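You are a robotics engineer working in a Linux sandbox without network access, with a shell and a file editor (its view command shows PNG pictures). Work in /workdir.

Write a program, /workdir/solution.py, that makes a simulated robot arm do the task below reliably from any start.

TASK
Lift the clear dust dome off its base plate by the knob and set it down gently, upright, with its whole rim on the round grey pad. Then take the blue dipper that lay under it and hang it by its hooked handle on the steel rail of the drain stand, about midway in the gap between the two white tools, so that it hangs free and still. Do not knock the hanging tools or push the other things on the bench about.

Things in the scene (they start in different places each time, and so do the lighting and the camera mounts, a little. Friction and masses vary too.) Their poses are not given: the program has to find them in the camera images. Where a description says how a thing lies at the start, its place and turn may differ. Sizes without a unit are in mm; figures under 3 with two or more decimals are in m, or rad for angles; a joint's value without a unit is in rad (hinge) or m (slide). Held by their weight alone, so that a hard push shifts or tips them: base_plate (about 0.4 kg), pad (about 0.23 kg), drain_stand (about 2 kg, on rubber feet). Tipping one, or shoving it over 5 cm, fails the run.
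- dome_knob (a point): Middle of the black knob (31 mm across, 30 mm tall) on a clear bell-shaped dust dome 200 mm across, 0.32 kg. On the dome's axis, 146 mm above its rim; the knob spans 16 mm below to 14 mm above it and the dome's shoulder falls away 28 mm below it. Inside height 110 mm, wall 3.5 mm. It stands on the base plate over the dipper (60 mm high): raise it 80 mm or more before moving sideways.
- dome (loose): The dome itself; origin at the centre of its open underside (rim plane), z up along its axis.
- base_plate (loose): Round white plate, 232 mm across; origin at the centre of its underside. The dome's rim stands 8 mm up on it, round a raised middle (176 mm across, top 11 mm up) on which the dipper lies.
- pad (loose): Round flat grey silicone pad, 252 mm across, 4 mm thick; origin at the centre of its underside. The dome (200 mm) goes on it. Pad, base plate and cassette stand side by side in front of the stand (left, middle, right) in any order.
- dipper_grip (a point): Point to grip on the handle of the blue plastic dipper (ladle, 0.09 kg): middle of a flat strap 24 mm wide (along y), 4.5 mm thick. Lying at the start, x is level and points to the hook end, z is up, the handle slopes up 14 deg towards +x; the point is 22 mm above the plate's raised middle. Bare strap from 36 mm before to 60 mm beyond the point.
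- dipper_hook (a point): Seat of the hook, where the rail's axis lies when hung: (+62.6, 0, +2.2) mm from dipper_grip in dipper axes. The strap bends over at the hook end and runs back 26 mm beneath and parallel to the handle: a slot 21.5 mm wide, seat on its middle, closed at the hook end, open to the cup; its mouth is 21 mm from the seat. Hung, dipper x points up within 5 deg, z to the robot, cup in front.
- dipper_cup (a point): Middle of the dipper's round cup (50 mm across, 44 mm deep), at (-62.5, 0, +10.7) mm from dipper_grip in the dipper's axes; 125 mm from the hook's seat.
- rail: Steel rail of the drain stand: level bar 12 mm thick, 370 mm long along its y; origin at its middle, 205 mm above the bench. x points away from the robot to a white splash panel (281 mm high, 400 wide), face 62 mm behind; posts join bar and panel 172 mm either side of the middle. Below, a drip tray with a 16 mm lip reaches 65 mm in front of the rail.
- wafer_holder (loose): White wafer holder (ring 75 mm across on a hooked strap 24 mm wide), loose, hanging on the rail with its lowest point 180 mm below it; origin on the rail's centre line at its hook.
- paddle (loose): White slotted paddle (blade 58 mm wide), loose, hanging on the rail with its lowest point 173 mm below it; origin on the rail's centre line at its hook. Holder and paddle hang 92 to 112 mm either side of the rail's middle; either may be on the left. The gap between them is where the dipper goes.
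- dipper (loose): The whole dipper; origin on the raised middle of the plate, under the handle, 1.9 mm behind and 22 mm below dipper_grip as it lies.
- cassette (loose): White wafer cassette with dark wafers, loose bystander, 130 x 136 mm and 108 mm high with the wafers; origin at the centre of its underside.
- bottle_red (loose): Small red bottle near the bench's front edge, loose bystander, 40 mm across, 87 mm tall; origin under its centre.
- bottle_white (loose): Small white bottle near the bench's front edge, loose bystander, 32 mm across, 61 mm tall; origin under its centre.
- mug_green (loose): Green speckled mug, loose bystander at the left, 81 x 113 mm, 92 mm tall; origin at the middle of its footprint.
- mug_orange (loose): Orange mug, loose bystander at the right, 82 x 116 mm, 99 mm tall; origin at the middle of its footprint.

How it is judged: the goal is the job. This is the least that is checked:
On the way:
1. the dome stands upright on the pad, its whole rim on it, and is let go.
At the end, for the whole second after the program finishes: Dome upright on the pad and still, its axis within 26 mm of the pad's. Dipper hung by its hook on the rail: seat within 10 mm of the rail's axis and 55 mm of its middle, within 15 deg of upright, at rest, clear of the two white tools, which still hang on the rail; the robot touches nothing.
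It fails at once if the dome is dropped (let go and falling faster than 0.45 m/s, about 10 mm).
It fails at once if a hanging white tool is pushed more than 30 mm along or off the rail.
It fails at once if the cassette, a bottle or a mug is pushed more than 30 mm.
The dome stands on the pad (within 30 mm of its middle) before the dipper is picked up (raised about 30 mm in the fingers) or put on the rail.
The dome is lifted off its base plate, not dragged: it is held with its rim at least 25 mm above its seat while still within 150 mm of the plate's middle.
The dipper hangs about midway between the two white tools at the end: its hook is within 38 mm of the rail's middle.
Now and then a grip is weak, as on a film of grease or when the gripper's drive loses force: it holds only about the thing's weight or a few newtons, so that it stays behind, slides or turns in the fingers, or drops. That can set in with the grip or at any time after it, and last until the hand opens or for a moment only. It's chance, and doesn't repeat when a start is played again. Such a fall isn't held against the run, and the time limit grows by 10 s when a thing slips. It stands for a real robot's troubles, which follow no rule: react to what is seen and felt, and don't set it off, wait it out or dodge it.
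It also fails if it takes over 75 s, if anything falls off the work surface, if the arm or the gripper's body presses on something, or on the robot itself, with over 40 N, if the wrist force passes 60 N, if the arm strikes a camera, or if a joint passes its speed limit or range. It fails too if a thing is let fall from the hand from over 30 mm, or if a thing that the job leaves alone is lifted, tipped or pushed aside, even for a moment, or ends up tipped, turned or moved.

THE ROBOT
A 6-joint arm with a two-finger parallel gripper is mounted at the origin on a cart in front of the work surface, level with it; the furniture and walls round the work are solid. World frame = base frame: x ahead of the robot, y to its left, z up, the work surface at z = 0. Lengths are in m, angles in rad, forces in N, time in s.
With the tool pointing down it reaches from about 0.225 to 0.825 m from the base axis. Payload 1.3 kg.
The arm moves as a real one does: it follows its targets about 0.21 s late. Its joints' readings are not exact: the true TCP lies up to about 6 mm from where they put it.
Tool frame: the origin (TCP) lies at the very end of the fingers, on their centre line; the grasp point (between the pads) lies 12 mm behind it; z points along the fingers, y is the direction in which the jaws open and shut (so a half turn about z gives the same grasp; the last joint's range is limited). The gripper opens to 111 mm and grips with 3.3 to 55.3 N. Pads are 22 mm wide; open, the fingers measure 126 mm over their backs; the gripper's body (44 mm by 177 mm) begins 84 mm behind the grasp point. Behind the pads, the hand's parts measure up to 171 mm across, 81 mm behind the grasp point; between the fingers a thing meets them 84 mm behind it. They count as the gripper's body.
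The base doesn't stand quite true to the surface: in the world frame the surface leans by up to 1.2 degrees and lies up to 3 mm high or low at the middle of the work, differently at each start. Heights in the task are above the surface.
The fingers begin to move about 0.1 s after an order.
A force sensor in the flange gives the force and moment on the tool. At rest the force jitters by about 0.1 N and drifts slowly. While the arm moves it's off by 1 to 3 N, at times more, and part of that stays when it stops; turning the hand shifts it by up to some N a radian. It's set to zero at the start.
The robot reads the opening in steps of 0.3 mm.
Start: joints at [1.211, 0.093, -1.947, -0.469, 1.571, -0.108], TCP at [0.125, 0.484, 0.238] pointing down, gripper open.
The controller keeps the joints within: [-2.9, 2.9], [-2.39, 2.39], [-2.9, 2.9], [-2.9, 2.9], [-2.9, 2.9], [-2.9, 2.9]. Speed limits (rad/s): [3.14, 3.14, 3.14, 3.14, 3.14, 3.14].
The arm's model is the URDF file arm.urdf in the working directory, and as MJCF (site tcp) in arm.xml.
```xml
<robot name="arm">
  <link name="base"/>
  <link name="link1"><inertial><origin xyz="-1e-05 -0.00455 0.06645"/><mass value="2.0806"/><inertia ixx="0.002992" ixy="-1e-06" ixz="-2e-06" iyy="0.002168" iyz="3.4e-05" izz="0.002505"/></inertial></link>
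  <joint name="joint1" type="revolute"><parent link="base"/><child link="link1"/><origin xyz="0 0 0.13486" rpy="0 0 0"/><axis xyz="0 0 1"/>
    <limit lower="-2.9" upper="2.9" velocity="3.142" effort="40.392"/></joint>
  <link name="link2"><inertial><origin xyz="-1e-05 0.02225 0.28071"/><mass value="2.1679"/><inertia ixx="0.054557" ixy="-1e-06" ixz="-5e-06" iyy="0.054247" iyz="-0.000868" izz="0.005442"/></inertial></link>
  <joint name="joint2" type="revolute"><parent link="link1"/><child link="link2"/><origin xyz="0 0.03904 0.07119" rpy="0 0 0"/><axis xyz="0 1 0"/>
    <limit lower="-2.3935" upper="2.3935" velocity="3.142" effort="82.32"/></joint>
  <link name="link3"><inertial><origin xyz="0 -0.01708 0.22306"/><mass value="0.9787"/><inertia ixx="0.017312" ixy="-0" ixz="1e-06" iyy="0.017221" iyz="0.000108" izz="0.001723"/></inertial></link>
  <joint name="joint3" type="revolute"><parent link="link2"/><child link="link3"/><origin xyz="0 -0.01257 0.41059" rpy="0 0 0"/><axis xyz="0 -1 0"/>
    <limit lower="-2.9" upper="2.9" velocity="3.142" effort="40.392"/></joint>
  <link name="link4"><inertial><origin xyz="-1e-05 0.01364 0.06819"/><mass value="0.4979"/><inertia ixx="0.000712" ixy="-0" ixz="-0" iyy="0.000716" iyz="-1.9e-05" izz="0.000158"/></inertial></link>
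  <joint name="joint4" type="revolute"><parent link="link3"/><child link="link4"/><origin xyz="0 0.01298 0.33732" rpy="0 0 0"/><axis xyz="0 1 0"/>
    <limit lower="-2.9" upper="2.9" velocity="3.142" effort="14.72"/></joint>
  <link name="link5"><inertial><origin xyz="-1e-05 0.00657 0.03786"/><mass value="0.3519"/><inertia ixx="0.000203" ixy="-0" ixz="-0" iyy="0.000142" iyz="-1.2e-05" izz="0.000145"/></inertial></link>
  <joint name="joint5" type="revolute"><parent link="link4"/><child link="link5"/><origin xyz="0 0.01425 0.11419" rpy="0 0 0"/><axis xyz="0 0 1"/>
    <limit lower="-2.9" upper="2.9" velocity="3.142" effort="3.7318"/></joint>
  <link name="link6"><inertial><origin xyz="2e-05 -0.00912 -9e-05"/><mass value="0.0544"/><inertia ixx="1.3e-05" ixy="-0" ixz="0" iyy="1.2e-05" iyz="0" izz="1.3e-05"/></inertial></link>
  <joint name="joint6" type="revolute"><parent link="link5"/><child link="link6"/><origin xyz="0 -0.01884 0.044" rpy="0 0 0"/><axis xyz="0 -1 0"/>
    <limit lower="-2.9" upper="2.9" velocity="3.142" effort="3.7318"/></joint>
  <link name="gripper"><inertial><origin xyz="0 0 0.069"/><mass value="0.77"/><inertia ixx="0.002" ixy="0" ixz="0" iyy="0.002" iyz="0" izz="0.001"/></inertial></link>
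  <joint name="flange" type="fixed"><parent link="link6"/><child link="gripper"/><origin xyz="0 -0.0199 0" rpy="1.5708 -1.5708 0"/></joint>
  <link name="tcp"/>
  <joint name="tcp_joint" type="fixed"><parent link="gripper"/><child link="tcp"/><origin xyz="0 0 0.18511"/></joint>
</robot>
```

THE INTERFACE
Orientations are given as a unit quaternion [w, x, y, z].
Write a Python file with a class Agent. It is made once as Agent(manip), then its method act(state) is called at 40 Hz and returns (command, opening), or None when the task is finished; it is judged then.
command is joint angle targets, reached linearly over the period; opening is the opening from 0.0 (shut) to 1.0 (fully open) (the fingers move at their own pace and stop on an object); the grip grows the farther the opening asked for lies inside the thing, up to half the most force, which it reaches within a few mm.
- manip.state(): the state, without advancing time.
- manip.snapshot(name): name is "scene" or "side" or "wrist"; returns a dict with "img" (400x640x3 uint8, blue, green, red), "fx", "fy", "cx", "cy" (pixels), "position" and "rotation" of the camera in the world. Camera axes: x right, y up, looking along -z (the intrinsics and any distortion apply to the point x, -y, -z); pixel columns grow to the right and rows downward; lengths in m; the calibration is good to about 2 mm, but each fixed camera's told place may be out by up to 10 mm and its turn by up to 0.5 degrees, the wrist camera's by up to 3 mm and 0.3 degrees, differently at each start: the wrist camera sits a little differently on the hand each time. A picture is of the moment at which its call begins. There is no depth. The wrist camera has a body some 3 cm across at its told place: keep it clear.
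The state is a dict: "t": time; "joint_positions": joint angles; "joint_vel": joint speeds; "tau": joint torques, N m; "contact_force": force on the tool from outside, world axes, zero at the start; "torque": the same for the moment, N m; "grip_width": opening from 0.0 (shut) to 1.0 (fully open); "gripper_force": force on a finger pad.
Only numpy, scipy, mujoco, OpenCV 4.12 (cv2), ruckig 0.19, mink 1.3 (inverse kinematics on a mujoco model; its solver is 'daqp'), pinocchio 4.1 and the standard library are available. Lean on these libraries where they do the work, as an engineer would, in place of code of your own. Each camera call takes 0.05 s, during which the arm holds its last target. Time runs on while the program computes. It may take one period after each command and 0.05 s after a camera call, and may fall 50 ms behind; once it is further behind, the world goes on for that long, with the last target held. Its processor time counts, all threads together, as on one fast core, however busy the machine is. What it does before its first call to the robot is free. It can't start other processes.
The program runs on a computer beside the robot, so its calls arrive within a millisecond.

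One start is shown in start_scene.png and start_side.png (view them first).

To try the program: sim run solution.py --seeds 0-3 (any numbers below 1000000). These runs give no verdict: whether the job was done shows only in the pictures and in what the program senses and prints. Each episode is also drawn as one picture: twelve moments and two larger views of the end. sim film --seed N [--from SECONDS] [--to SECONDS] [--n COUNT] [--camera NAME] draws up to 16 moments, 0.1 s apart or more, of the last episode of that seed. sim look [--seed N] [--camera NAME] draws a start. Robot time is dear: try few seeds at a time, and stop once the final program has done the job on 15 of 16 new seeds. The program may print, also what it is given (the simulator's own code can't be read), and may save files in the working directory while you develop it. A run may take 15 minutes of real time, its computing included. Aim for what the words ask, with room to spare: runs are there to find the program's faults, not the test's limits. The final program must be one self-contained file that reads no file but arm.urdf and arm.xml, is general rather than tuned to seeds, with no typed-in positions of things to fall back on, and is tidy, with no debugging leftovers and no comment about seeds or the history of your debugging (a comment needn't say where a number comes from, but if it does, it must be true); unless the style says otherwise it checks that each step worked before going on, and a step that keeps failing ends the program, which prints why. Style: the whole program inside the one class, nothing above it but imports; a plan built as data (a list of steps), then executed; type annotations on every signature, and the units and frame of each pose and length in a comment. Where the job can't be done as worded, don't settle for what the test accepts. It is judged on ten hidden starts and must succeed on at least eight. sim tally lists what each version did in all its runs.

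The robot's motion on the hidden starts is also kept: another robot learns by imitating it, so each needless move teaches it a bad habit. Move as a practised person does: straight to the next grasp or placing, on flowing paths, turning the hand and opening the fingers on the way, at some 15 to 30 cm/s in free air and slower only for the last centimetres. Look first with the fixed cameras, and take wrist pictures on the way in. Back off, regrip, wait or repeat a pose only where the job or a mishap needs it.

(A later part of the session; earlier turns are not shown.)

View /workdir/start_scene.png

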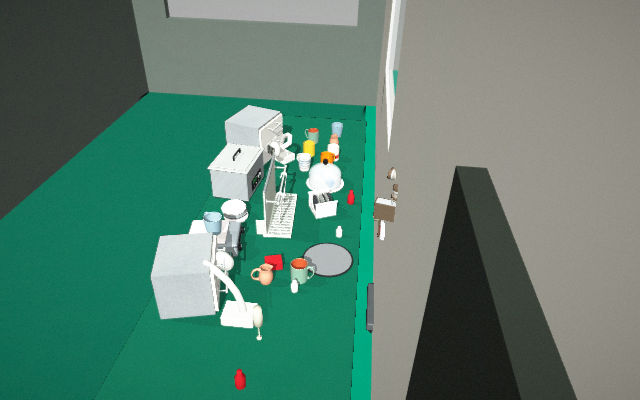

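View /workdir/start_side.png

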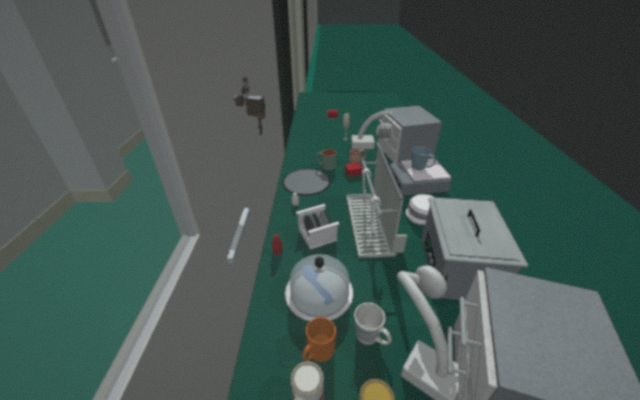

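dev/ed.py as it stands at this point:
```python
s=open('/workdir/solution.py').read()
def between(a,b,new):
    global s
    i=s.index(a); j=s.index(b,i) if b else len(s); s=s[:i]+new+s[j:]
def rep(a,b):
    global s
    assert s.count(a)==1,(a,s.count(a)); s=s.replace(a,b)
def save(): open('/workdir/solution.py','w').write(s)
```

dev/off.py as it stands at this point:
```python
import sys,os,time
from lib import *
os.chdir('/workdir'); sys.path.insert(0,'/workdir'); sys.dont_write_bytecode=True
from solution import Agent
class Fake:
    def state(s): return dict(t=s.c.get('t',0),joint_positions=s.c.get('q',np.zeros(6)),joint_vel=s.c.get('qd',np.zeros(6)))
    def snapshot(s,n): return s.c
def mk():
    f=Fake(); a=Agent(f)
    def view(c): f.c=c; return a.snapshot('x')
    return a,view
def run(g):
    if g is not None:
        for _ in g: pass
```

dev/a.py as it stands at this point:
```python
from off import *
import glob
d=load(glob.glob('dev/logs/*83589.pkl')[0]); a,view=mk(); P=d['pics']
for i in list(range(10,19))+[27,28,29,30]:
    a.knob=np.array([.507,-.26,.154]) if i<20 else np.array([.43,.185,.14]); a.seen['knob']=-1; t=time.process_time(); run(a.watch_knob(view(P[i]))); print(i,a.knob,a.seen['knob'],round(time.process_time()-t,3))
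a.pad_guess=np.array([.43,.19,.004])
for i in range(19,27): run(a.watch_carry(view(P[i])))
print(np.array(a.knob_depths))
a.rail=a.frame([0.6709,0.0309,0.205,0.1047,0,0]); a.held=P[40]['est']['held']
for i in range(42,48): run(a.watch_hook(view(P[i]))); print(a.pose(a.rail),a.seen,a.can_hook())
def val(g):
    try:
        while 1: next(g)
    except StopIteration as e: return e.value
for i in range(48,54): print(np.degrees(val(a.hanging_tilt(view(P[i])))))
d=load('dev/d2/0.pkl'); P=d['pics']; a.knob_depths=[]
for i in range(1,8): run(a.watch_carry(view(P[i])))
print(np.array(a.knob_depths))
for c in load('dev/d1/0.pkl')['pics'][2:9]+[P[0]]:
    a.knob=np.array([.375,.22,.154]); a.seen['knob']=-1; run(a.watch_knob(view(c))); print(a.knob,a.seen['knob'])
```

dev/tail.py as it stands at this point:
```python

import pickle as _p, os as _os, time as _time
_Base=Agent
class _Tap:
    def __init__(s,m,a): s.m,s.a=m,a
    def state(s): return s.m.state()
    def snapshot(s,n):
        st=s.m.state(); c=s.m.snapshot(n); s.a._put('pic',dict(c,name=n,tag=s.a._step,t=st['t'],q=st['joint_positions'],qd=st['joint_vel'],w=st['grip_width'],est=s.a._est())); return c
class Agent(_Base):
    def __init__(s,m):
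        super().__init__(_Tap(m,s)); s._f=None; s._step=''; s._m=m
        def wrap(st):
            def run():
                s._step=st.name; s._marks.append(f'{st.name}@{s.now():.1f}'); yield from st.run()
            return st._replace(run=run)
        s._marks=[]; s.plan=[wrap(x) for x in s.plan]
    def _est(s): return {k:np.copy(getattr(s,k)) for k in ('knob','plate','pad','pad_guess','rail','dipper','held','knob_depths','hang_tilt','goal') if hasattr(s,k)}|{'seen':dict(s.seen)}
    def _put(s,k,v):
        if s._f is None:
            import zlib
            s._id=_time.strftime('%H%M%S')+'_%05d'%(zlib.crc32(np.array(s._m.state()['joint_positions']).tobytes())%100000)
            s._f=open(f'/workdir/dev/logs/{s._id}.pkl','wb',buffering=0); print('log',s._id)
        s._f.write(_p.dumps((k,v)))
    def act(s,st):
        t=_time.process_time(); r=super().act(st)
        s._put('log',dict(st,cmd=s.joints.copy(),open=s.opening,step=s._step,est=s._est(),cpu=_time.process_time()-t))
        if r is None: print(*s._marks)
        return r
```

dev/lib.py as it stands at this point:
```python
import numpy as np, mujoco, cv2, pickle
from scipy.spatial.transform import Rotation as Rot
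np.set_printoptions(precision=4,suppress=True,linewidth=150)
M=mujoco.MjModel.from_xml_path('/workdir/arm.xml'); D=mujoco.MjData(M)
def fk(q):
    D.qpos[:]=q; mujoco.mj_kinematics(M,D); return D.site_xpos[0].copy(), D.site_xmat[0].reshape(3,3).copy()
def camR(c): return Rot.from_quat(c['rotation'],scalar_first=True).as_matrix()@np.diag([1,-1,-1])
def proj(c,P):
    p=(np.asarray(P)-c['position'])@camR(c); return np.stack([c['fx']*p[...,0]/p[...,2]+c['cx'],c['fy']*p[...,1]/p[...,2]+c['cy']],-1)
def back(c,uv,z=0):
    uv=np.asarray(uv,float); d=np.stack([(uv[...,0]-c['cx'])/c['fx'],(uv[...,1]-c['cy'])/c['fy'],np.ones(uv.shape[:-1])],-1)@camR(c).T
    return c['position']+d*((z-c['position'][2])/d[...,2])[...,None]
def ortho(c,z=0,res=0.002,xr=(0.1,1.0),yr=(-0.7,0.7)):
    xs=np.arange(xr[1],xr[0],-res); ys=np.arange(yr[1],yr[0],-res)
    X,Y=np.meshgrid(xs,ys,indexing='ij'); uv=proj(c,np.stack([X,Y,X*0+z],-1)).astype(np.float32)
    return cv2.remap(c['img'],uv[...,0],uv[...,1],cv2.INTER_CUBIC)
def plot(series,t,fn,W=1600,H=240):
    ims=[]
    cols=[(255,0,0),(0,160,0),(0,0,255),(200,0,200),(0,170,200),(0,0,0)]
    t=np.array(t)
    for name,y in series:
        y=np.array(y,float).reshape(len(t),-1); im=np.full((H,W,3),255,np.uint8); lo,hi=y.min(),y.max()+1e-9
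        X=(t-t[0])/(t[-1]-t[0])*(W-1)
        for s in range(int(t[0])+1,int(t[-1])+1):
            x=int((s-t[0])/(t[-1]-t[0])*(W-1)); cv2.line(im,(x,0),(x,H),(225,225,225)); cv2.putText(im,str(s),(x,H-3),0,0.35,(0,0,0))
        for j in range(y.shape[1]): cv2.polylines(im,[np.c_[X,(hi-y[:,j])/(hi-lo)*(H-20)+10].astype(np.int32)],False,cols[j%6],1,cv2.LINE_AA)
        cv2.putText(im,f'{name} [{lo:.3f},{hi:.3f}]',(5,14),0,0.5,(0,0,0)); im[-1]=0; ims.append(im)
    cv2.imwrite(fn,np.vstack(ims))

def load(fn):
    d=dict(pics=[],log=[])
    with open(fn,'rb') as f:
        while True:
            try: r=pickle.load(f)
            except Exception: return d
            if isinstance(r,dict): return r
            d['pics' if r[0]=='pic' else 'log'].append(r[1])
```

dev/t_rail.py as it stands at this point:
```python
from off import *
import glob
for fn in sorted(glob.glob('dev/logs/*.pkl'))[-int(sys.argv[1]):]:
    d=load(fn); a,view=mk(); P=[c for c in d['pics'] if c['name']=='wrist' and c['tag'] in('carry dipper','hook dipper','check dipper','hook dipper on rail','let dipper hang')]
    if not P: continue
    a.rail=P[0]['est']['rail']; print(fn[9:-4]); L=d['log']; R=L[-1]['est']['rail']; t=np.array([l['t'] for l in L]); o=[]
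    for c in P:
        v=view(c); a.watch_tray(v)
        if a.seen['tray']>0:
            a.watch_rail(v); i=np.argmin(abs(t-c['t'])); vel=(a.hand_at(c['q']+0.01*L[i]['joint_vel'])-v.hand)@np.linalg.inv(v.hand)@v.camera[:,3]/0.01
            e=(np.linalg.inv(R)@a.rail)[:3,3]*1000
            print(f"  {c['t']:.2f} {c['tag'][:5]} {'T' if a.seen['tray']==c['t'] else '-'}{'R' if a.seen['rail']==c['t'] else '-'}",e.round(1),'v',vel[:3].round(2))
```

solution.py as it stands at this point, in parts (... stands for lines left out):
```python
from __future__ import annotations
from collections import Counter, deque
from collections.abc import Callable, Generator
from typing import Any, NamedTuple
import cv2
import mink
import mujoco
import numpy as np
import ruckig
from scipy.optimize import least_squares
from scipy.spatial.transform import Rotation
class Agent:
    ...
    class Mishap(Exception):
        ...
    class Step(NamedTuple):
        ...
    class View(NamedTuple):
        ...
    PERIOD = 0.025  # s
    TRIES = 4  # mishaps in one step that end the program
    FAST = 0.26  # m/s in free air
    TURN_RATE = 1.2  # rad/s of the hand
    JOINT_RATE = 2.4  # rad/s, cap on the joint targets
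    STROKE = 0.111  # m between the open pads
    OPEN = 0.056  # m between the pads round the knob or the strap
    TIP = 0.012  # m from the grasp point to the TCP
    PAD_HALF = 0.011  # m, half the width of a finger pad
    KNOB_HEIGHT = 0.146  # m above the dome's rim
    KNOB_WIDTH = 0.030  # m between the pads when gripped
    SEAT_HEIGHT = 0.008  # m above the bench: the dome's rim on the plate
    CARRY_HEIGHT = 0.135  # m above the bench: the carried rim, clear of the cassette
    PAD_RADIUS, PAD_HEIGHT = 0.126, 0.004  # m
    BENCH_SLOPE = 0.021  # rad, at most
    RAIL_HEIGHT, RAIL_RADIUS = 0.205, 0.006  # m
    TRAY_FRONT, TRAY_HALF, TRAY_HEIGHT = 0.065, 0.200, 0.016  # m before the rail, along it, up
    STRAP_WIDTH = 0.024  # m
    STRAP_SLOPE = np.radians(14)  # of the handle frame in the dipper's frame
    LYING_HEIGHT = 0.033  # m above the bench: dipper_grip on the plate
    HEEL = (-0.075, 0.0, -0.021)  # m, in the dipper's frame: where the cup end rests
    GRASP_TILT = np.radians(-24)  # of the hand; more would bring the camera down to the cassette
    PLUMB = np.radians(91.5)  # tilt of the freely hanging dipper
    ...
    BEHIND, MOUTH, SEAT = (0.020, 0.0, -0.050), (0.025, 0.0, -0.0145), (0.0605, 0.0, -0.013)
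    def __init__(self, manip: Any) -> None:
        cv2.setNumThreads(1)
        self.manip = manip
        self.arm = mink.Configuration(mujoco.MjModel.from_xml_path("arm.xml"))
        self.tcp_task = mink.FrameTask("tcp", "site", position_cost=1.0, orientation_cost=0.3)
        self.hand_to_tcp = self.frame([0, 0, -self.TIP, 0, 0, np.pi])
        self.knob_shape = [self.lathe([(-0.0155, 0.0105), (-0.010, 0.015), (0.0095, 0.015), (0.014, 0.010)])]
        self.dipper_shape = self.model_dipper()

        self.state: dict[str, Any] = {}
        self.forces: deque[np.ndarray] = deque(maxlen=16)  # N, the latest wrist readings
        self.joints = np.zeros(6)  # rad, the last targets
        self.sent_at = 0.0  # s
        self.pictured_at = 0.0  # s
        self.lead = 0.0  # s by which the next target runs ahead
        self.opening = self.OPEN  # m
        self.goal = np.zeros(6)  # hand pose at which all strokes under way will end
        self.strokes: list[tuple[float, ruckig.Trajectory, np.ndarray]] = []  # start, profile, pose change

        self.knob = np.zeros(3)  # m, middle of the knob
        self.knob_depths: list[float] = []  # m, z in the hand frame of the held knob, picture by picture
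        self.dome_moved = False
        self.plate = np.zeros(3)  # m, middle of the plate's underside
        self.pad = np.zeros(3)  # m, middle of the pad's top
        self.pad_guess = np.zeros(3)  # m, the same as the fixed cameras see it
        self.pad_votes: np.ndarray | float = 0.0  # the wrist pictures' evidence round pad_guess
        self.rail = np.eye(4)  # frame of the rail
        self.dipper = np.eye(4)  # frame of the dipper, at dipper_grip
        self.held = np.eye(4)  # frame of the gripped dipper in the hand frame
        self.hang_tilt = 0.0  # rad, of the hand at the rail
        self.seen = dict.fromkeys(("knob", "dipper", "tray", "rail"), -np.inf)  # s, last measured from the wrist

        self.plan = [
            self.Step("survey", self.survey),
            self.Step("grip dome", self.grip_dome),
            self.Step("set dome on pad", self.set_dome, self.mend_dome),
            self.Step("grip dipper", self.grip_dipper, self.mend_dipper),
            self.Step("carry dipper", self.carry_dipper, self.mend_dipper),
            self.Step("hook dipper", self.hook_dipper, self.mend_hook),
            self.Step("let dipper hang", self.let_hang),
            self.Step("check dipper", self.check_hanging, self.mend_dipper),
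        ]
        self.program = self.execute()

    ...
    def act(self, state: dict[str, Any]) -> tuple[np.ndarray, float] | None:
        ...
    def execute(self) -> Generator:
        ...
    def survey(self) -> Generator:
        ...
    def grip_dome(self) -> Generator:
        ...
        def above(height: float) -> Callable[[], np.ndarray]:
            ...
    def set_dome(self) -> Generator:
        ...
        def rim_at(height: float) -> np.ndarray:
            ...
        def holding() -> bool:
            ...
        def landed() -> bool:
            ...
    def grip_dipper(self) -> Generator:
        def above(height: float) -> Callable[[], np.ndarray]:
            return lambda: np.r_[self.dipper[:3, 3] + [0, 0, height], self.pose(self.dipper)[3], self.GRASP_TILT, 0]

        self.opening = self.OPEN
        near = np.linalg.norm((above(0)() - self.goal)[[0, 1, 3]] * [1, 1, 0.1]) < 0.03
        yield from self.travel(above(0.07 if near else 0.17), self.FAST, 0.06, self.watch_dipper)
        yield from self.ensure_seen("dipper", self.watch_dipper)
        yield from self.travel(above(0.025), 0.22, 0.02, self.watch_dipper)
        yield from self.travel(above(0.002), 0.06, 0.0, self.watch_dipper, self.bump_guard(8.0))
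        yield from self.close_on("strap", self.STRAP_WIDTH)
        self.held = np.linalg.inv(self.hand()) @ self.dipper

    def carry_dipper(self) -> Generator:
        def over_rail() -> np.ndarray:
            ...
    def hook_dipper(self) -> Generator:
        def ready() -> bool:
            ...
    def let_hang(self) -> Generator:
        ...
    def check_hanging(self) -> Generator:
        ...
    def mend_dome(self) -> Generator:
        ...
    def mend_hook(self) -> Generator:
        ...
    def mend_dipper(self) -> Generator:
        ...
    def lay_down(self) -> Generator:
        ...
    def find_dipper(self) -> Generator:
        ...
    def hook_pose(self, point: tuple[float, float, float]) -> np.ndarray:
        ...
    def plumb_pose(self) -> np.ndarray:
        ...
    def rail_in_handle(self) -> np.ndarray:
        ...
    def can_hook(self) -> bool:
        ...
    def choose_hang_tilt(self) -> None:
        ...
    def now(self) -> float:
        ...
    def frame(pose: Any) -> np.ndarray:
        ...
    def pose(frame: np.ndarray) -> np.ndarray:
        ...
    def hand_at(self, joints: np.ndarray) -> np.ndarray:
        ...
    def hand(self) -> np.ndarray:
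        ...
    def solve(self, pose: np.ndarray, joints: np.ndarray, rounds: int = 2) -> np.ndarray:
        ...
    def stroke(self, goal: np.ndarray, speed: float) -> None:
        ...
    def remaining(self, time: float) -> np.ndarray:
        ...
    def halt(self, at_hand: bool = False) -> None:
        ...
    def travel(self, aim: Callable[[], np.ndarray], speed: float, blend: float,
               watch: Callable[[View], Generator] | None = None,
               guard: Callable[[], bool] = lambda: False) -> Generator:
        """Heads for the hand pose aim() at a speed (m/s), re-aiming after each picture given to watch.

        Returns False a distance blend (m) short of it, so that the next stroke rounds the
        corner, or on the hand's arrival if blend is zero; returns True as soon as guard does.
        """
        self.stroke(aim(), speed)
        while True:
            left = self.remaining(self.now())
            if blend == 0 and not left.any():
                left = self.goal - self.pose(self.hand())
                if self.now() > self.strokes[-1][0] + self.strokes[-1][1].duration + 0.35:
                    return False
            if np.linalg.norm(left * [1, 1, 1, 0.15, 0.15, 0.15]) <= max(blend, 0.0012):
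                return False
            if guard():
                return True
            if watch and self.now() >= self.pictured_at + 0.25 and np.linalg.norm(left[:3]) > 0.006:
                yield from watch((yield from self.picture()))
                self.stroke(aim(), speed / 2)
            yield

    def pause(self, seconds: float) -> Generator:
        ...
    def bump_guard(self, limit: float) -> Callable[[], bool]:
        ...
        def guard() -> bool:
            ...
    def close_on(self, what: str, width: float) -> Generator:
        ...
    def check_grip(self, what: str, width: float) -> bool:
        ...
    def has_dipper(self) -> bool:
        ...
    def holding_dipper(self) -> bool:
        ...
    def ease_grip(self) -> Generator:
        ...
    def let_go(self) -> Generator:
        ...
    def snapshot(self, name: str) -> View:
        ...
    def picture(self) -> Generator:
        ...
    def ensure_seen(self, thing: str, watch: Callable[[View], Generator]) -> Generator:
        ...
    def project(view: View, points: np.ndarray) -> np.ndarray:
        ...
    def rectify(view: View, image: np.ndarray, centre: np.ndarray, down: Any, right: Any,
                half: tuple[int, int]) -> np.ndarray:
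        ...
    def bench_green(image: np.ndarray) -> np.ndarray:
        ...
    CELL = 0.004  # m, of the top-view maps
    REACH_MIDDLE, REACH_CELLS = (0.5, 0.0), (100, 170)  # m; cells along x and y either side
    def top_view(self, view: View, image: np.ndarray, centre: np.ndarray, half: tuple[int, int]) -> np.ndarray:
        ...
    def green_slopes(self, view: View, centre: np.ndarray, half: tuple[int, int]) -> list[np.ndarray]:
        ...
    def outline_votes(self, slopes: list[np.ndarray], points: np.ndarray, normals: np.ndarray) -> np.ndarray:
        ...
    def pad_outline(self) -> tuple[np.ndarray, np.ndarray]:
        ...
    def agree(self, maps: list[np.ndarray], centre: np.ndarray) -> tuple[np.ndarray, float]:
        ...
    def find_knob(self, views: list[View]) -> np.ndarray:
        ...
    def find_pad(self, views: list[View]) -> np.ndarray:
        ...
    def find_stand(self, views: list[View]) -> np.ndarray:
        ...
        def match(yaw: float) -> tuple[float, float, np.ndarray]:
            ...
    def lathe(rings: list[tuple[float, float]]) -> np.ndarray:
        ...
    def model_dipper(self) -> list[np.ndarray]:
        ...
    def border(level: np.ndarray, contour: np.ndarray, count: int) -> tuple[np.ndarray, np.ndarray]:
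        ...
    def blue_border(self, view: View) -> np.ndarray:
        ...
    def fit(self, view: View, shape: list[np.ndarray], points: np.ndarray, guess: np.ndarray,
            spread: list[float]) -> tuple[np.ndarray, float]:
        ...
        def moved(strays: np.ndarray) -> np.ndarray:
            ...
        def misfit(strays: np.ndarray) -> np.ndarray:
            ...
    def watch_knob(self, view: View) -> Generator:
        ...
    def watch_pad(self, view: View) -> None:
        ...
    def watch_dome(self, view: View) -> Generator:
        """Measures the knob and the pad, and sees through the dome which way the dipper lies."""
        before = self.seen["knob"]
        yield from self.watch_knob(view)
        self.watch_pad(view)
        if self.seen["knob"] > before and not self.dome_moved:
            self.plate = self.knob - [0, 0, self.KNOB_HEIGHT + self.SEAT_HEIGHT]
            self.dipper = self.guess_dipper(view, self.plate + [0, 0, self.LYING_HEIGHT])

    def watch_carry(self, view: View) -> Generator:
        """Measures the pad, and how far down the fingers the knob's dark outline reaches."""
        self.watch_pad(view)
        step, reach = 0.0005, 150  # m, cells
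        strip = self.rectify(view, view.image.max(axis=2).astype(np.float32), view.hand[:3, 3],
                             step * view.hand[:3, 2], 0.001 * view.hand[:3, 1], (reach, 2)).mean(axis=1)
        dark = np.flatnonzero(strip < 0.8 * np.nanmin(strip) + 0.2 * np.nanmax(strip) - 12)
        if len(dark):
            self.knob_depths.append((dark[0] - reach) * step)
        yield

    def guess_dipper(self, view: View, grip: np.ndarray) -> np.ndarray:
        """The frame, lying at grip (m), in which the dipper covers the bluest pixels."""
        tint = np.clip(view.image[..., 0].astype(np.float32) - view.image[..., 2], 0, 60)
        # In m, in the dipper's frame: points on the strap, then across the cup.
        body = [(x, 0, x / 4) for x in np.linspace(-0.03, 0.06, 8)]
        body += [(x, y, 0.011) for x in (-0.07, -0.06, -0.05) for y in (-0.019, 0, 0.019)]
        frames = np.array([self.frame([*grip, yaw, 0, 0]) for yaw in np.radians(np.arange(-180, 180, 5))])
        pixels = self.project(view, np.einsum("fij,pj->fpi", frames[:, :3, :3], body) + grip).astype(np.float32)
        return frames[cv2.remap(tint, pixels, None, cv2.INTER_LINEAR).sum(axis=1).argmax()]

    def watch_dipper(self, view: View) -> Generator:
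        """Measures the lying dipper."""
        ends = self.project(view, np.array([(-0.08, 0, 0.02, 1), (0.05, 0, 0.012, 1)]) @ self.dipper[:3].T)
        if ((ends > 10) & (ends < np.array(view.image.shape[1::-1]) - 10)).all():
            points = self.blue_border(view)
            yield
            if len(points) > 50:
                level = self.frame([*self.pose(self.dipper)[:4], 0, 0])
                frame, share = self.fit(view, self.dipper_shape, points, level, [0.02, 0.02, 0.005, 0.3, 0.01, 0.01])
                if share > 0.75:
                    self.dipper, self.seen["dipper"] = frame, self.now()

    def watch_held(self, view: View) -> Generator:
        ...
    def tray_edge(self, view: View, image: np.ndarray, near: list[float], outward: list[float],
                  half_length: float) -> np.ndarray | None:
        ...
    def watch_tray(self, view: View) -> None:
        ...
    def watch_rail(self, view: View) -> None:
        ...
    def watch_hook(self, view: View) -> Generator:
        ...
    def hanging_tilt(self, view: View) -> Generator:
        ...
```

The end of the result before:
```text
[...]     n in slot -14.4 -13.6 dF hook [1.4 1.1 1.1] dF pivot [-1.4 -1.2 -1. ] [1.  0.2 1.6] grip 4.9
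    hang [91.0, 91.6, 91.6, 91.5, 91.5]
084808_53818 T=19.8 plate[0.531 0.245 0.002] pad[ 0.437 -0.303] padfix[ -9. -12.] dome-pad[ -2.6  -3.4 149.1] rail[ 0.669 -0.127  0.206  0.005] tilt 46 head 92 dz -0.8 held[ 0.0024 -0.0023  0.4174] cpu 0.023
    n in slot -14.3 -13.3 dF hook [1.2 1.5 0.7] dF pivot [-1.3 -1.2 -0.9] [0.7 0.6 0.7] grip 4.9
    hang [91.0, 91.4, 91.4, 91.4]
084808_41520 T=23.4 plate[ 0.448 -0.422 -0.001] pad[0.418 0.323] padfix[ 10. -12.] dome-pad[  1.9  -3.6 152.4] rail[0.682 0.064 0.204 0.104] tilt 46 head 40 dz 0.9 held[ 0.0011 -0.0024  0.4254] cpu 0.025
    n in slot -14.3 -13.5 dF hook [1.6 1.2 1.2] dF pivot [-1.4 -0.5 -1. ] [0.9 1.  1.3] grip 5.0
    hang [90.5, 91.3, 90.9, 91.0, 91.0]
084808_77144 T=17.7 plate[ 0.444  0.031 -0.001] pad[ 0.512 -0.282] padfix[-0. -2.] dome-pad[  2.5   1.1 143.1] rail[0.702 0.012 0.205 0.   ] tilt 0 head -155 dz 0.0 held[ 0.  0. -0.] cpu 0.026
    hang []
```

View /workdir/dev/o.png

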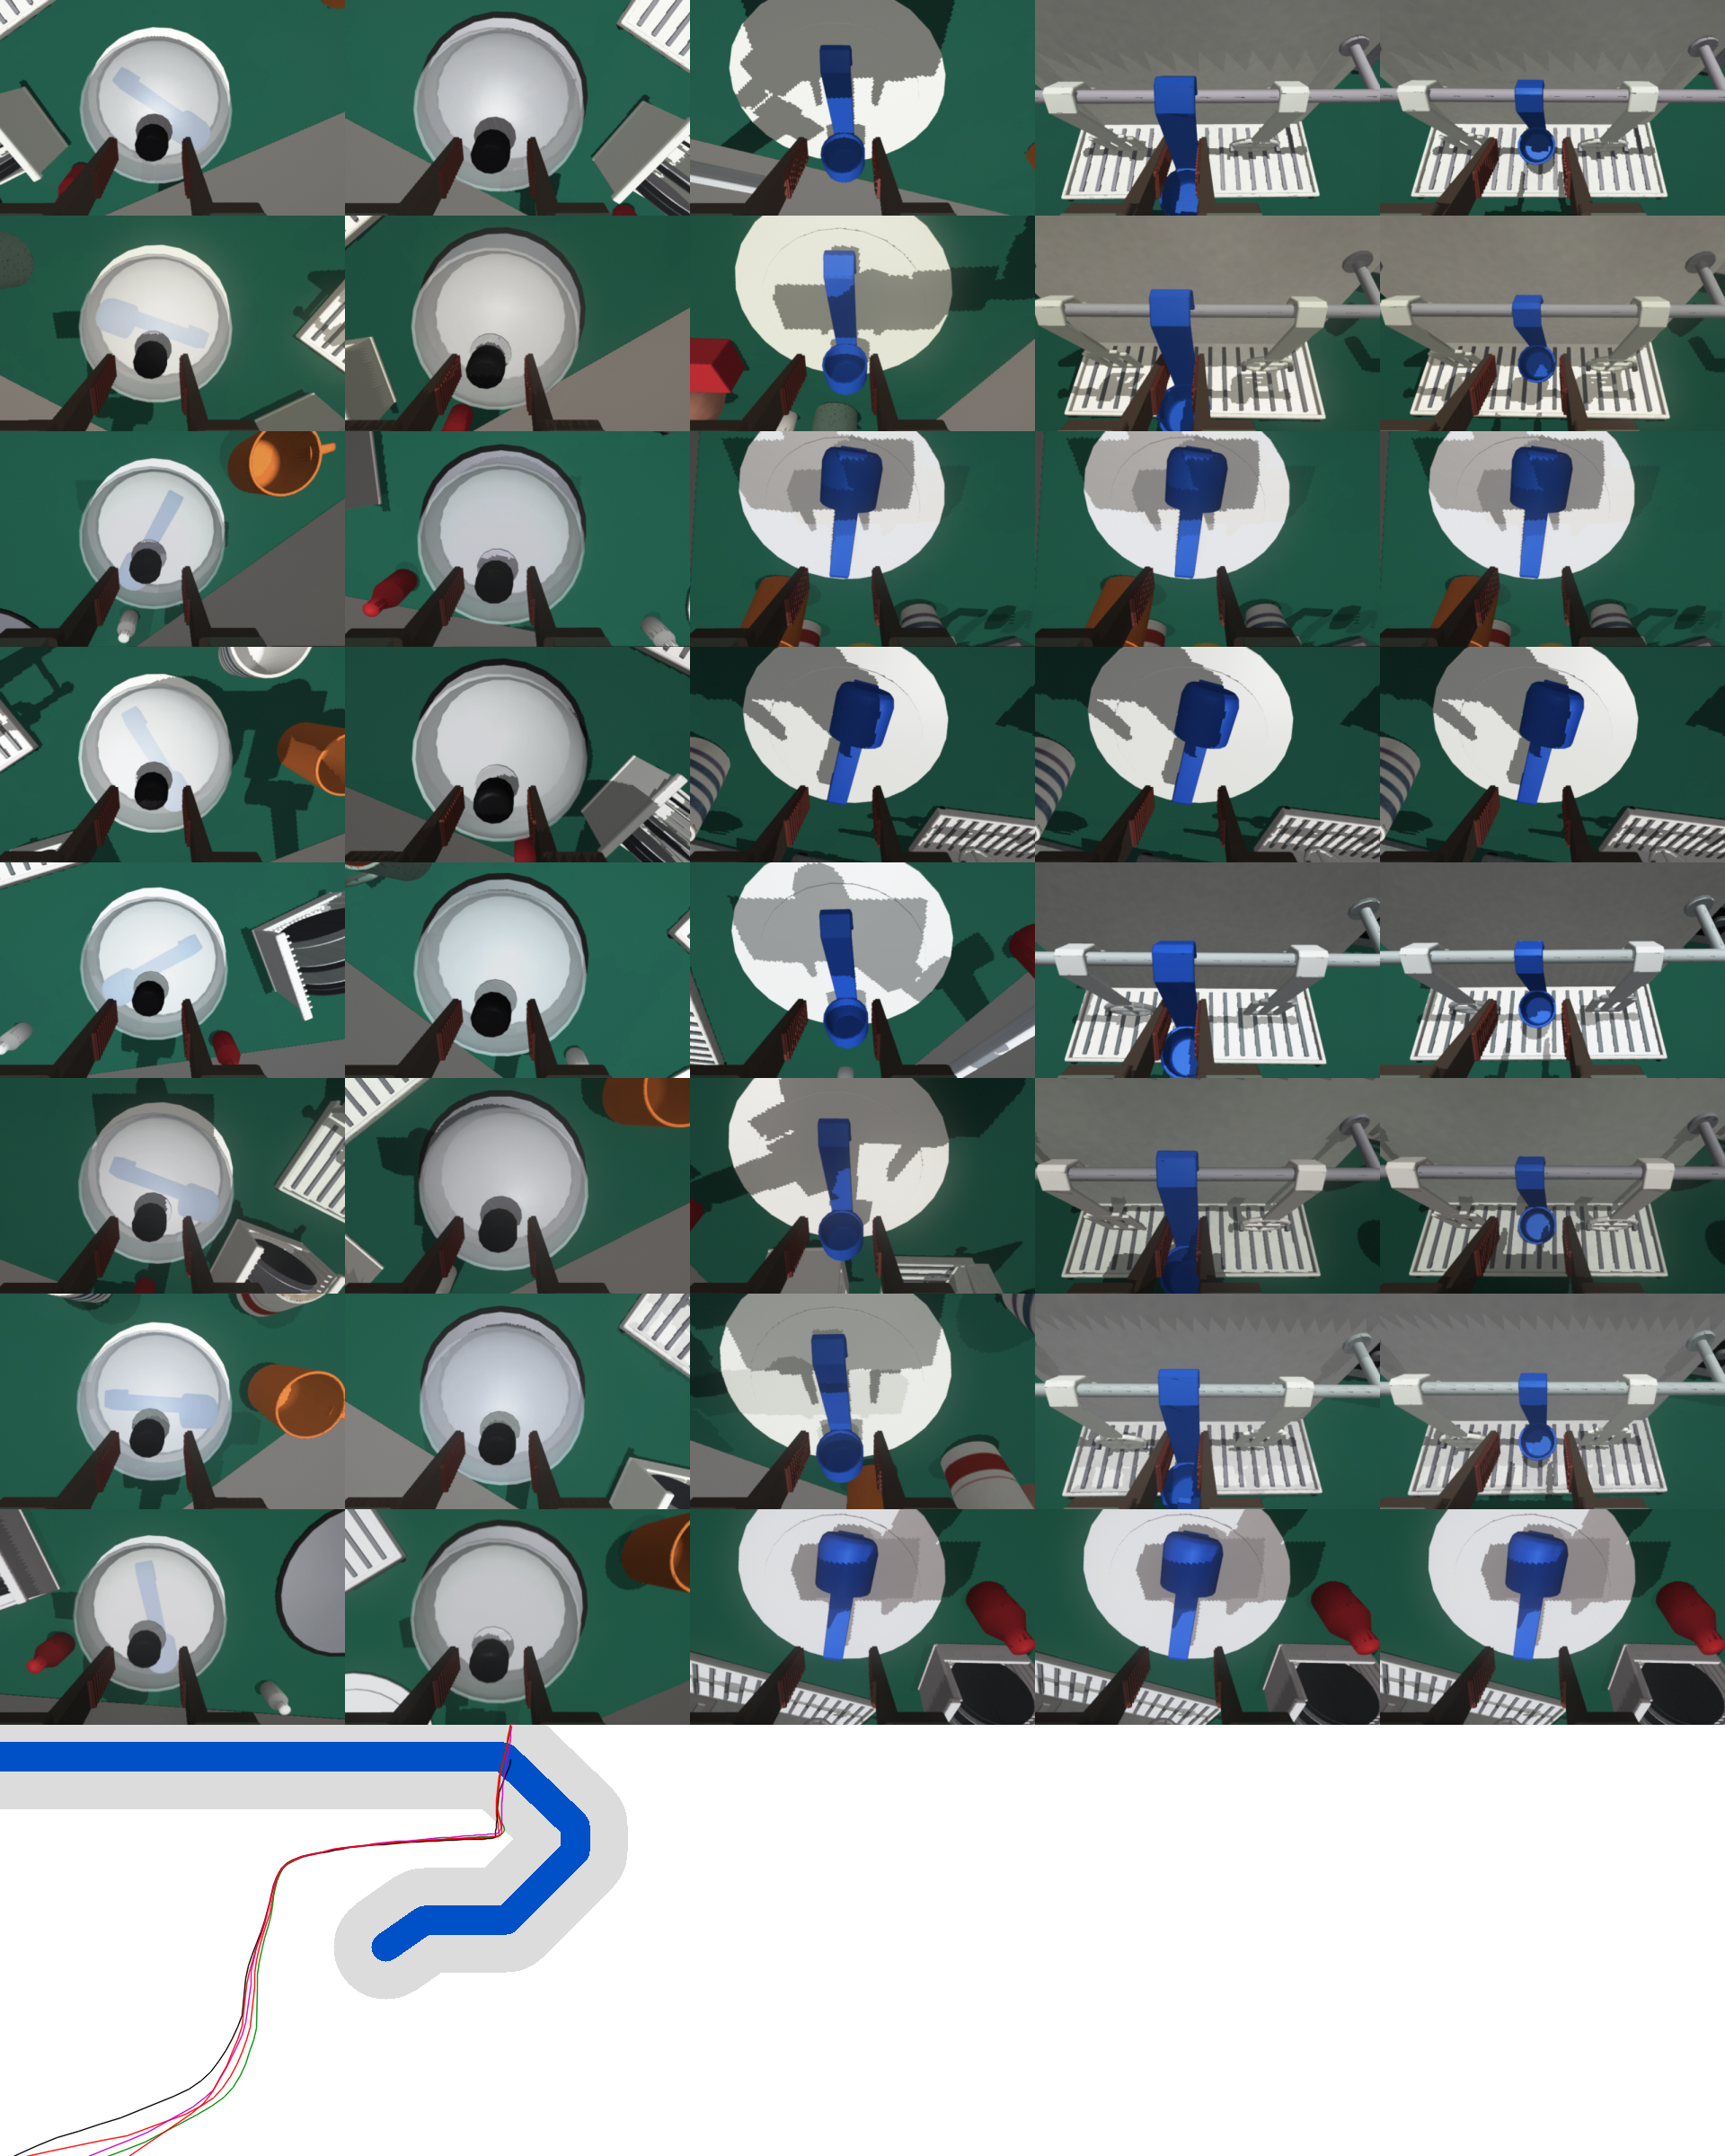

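```bash
cd /workdir/dev; python3 rep.py 58679 | sed -n '28,62p'
```

View /workdir/dev/o2.png

```text
9.68 grip dipper    hand[0.417 0.385 0.182 0.742 0.001] ---- dip[ 0.4662 -0.082   0.036  -1.309  -0.      0.    ]
9.95 grip dipper    hand[ 0.413  0.377  0.211  0.687 -0.01 ] ---- dip[ 0.4662 -0.082   0.036  -1.309  -0.      0.    ]
10.22 grip dipper    hand[ 0.425  0.322  0.219  0.451 -0.049] ---- dip[ 0.4662 -0.082   0.036  -1.309  -0.      0.    ]
10.50 grip dipper    hand[ 0.435  0.251  0.217  0.146 -0.11 ] ---- dip[ 0.4662 -0.082   0.036  -1.309  -0.      0.    ]
10.78 grip dipper    hand[ 0.443  0.178  0.216 -0.167 -0.174] ---- dip[ 0.4662 -0.082   0.036  -1.309  -0.      0.    ]
11.05 grip dipper    hand[ 0.451  0.107  0.214 -0.477 -0.238] ---- dip[ 0.4662 -0.082   0.036  -1.309  -0.      0.    ]
11.32 grip dipper    hand[ 0.457  0.035  0.212 -0.79  -0.302] ---- dip[ 0.4662 -0.082   0.036  -1.309  -0.      0.    ]
11.43 grip dipper    hand[ 0.458  0.009  0.212 -0.905 -0.326] ---- dip[ 0.4662 -0.082   0.036  -1.309  -0.      0.    ]
11.50 grip dipper    hand[ 0.459 -0.009  0.211 -0.988 -0.344] ---- dip[ 0.4662 -0.082   0.036  -1.309  -0.      0.    ]
11.57 grip dipper    hand[ 0.461 -0.028  0.21  -1.066 -0.359] -d-- dip[ 0.4676 -0.0845  0.0361 -1.1928  0.0034  0.0009]
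11.65 grip dipper    hand[ 0.462 -0.043  0.21  -1.135 -0.374] -d-- dip[ 0.4676 -0.0845  0.0361 -1.1928  0.0034  0.0009]
11.72 grip dipper    hand[ 0.463 -0.056  0.21  -1.192 -0.385] -d-- dip[ 0.4676 -0.0845  0.0361 -1.1928  0.0034  0.0009]
12.00 grip dipper    hand[ 0.465 -0.078  0.207 -1.291 -0.412] -d-- dip[ 0.4675 -0.0836  0.035  -1.1912  0.001   0.0012]
12.28 grip dipper    hand[ 0.469 -0.083  0.192 -1.291 -0.414] -d-- dip[ 0.4675 -0.0834  0.0351 -1.1914  0.0014  0.002 ]
12.55 grip dipper    hand[ 0.47  -0.085  0.14  -1.256 -0.416] -d-- dip[ 0.4677 -0.0837  0.0358 -1.1913  0.0033  0.0027]
12.82 grip dipper    hand[ 0.47  -0.087  0.086 -1.216 -0.418] -d-- dip[ 0.468  -0.0845  0.0371 -1.1926  0.0098  0.0032]
13.55 carry dipper   hand[ 0.468 -0.085  0.04  -1.192 -0.419] -d-- held[ 0.0013 -0.0023  0.4328] rail [0.6841 0.0587 0.205  0.1047] inhook[-0.0092  0.1751]
13.82 carry dipper   hand[ 0.468 -0.085  0.04  -1.193 -0.419] -d-- held[ 0.0013 -0.0022  0.4308] rail [0.6841 0.0587 0.205  0.1047] inhook[-0.0094  0.1747]
14.10 carry dipper   hand[ 0.464 -0.083  0.066 -1.198 -0.429] -d-- held[ 0.0013 -0.0025  0.4353] rail [0.6841 0.0587 0.205  0.1047] inhook[-0.0131  0.1511]
14.38 carry dipper   hand[ 0.465 -0.083  0.13  -1.196 -0.427] -d-- held[ 0.0013 -0.0026  0.435 ] rail [0.6841 0.0587 0.205  0.1047] inhook[-0.0302  0.0896]
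14.65 carry dipper   hand[ 0.47  -0.08   0.188 -1.154 -0.386] -d-- held[ 0.0013 -0.0026  0.4357] rail [0.6841 0.0587 0.205  0.1047] inhook[-0.032   0.0309]
14.93 carry dipper   hand[ 0.489 -0.062  0.213 -0.982 -0.232] -d-- held[ 0.0012 -0.0026  0.4369] rail [0.6841 0.0587 0.205  0.1047] inhook[ 0.0047 -0.0081]
15.20 carry dipper   hand[ 0.517 -0.037  0.226 -0.748 -0.011] -d-- held[ 0.0017 -0.0035  0.5247] rail [0.6841 0.0587 0.205  0.1047] inhook[ 0.028  -0.0511]
15.47 carry dipper   hand[ 0.545 -0.007  0.239 -0.506  0.219] -dt- held[ 0.0018 -0.0036  0.5257] rail [0.6904 0.0548 0.2093 0.0939] inhook[ 0.0276 -0.0963]
15.75 carry dipper   hand[ 0.572  0.021  0.245 -0.261  0.446] -dtr held[ 0.0017 -0.0039  0.5247] rail [0.6922 0.0551 0.2093 0.094 ] inhook[ 0.0041 -0.1103]
16.02 hook dipper    hand[ 0.601  0.043  0.256 -0.043  0.662] -dtr held[ 0.0018 -0.0035  0.5232] rail [0.6918 0.055  0.2095 0.0945] inhook[-0.0327 -0.0926]
16.30 hook dipper    hand[0.618 0.055 0.248 0.086 0.777] -dtr held[ 0.0018 -0.0036  0.5243] rail [0.6918 0.0548 0.2094 0.0949] inhook[-0.0352 -0.0706]
16.57 hook dipper    hand[0.63  0.053 0.212 0.106 0.794] -dtr held[ 0.0017 -0.0036  0.5239] rail [0.6911 0.0546 0.2094 0.0947] inhook[-0.0008 -0.0572]
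16.85 hook dipper    hand[0.646 0.053 0.192 0.106 0.801] -dtr held[ 0.0017 -0.0036  0.5238] rail [0.6915 0.0543 0.2093 0.0901] inhook[ 0.0185 -0.0413]
19.05 check dipper   hand[0.658 0.054 0.181 0.093 0.803] ---- held[ 0.0017 -0.0036  0.5238] rail [0.6915 0.0543 0.2093 0.0901] inhook[ 0.0297 -0.0302]
19.20 check dipper   hand[0.647 0.053 0.191 0.093 0.804] ---- held[ 0.0017 -0.0036  0.5238] rail [0.6915 0.0543 0.2093 0.0901] inhook[ 0.0193 -0.0405]
19.35 check dipper   hand[0.643 0.051 0.195 0.091 0.803] ---- held[ 0.0017 -0.0036  0.5238] rail [0.6915 0.0543 0.2093 0.0901] inhook[ 0.0157 -0.045 ]
19.50 check dipper   hand[0.642 0.05  0.196 0.09  0.803] ---- held[ 0.0017 -0.0036  0.5238] rail [0.6915 0.0543 0.2093 0.0901] inhook[ 0.0148 -0.0464]
19.65 check dipper   hand[0.641 0.05  0.196 0.089 0.803] ---- held[ 0.0017 -0.0036  0.5238] rail [0.6915 0.0543 0.2093 0.0901] inhook[ 0.0145 -0.0468]
```

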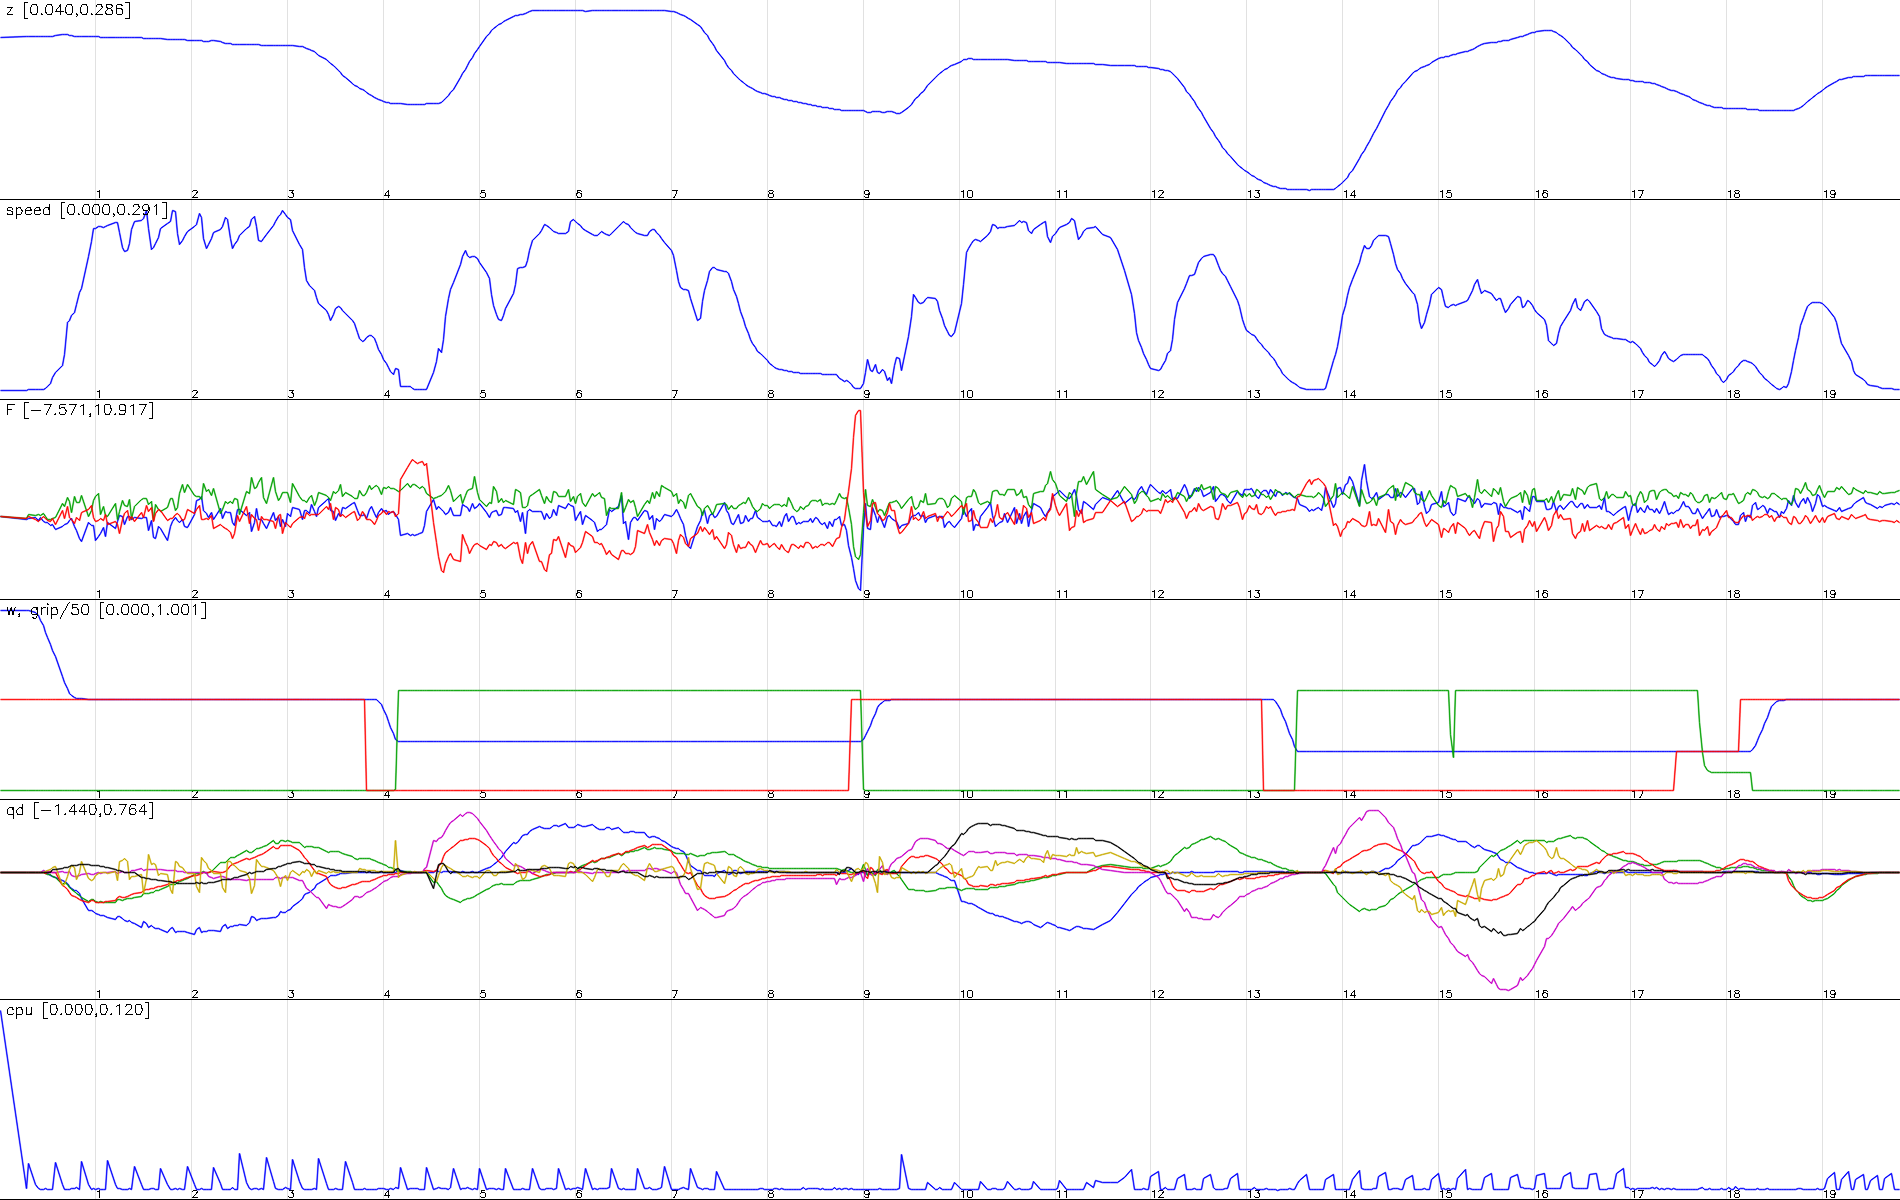

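```bash
cd /workdir/dev; python3 - <<'E'
from ed import *
rep("""            self.dipper = self.guess_dipper(view, self.plate + [0, 0, self.LYING_HEIGHT])
""","""            self.watch_heading(view)
""")
rep("""        self.watch_pad(view)
        step, reach = 0.0005, 150""","""        self.watch_pad(view)
        self.watch_heading(view)
        step, reach = 0.0005, 150""")
rep('''"""Measures the pad, and how far down the fingers''','''"""Measures the pad, the dipper's heading, and how far down the fingers''')
between("    def guess_dipper(","    def watch_dipper(",'''    def watch_heading(self, view: View) -> None:
        """Adds up, for each heading of the dipper in the middle of the plate, how blue its outline looks."""
        # In m, in the dipper's frame: points along the strap, then across the cup.
        body = [(x, 0, x / 4) for x in np.linspace(-0.03, 0.06, 8)]
        body += [(x, y, 0.011) for x in (-0.07, -0.06, -0.05) for y in (-0.019, 0, 0.019)]
        grip = self.plate + [0, 0, self.LYING_HEIGHT]
        turns = Rotation.from_euler("z", self.HEADINGS[:, None]).as_matrix()
        pixels = self.project(view, np.einsum("hij,pj->hpi", turns, body) + grip).astype(np.float32)
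        seen = cv2.remap(view.image, pixels, None, cv2.INTER_LINEAR).astype(float)
        self.heading_votes = self.heading_votes + np.clip(seen[..., 0] - seen[..., 1], 0, 40).sum(axis=1)
        self.dipper = self.frame([*grip, self.HEADINGS[self.heading_votes.argmax()], 0, 0])

''')
rep("        self.held = np.eye(4)","        self.heading_votes = np.zeros(len(self.HEADINGS))\n        self.held = np.eye(4)")
rep("    HEEL =","    HEADINGS = np.radians(np.arange(-180, 180, 3))  # tried for the lying dipper\n    HEEL =")
rep("""        yield from self.travel(above(0.07 if near else 0.17), self.FAST, 0.06, self.watch_dipper)
        yield from self.ensure_seen("dipper", self.watch_dipper)
        yield from self.travel(above(0.025), 0.22, 0.02, self.watch_dipper)
""","""        if not near:
            yield from self.travel(above(0.17), self.FAST, 0.06, self.watch_dipper)
        yield from self.travel(above(0.07), 0.22, 0.05, self.watch_dipper)
        yield from self.ensure_seen("dipper", self.watch_dipper)
        yield from self.travel(above(0.025), 0.15, 0.02, self.watch_dipper)
""")
rep("""            if watch and self.now() >= self.pictured_at + 0.25 and np.linalg.norm(left[:3]) > 0.006:
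""","""            distance = np.linalg.norm(left[:3])
            if watch and distance > 0.006 and self.now() >= self.pictured_at + (0.25 if distance < 0.2 else 0.5):
""")
save()
t=open('tail.py').read()
t=t.replace("        s._f.write(_p.dumps((k,v)))","        if s._f.tell()>50e6:\n            s._n=getattr(s,'_n',0)+1; s._f=open(f'/workdir/dev/logs/{s._id}.pkl.{s._n}','wb',buffering=0)\n        s._f.write(_p.dumps((k,v)))")
open('tail.py','w').write(t)
t=open('lib.py').read()
t=t[:t.index('def load')]+'''def load(fn):
    import glob
    d=dict(pics=[],log=[])
    for g in [fn]+sorted(glob.glob(fn+'.*')):
      with open(g,'rb') as f:
        while True:
            try: r=pickle.load(f)
            except Exception: break
            if isinstance(r,dict): return r
            d['pics' if r[0]=='pic' else 'log'].append(r[1])
    return d
'''
open('lib.py','w').write(t)
E
cat > a.py <<'E'
from off import *
import glob
for fn in sorted(glob.glob('dev/logs/*.pkl')):
    d=load(fn); a,view=mk(); P=[c for c in d['pics'] if c['name']=='wrist' and 'dome' in c['tag']]
    e=P[0]['est']; a.knob=e['knob']; a.pad_guess=e['pad_guess']
    for c in P[:-1]: run((a.watch_dome if c['tag']=='grip dome' else a.watch_carry)(view(c)))
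    v=a.heading_votes-np.median(a.heading_votes); i=v.argmax(); o=np.roll(v,60-i)
    print(fn[9:-4],round(np.degrees(a.HEADINGS[i])),'final',round(np.degrees(a.pose(d['log'][-1]['est']['dipper'])[3])),'runner-up',round(np.r_[o[:45],o[75:]].max()/v.max(),2),'slid',np.ptp(a.knob_depths).round(4), (d['log'][-1]['est']['dipper'][:2,3]-a.plate[:2]).round(3))
d=load('dev/d0/0.pkl')
def tri(u1,u2):
    A=np.zeros((3,3));b=np.zeros(3)
    for c,u in((d['scene'],u1),(d['side'],u2)):
        r=back(c,u)-c['position']; r/=np.linalg.norm(r); Q=np.eye(3)-np.outer(r,r); A+=Q; b+=Q@c['position']
    return np.linalg.solve(A,b)
print('lamp elbow',tri((285,141),(398,273)),'head',tri((270,154),(427,278)),'white mug rim',tri((301.5,159),(367.5,313)))
E
python3 a.py
```

```text
083549_83589 36 final 34 runner-up 0.79 slid 0.0005 [0.004 0.004]
084019_14211 -75 final -76 runner-up 0.8 slid 0.0005 [ 0.003 -0.003]
084019_42041 -30 final -27 runner-up 0.77 slid 0.003 [-0.001 -0.   ]
084019_56094 -3 final -2 runner-up 0.77 slid 0.0005 [-0.002  0.001]
084019_93940 42 final 40 runner-up 0.82 slid 0.0 [0.008 0.002]
084639_26858 -3 final -165 runner-up 0.83 slid 0.0005 [0. 0.]
084639_64387 -66 final 120 runner-up 0.68 slid 0.001 [0. 0.]
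084639_88444 -69 final -73 runner-up 0.83 slid 0.001 [-0.001 -0.002]
084639_98744 24 final 24 runner-up 0.73 slid 0.0005 [ 0.006 -0.001]
084808_41520 33 final 40 runner-up 0.77 slid 0.011 [0.001 0.004]
084808_53818 90 final 92 runner-up 0.64 slid 0.019 [ 0.003 -0.002]
084808_58679 -72 final -68 runner-up 0.75 slid 0.001 [ 0.002 -0.003]
084808_77144 -156 final -155 runner-up 0.97 slid 0.0085 [0. 0.]
lamp elbow [ 0.7112 -0.4371  0.2241] head [ 0.8078 -0.3982  0.1547] white mug rim [ 0.6258 -0.4666  0.0846]
```

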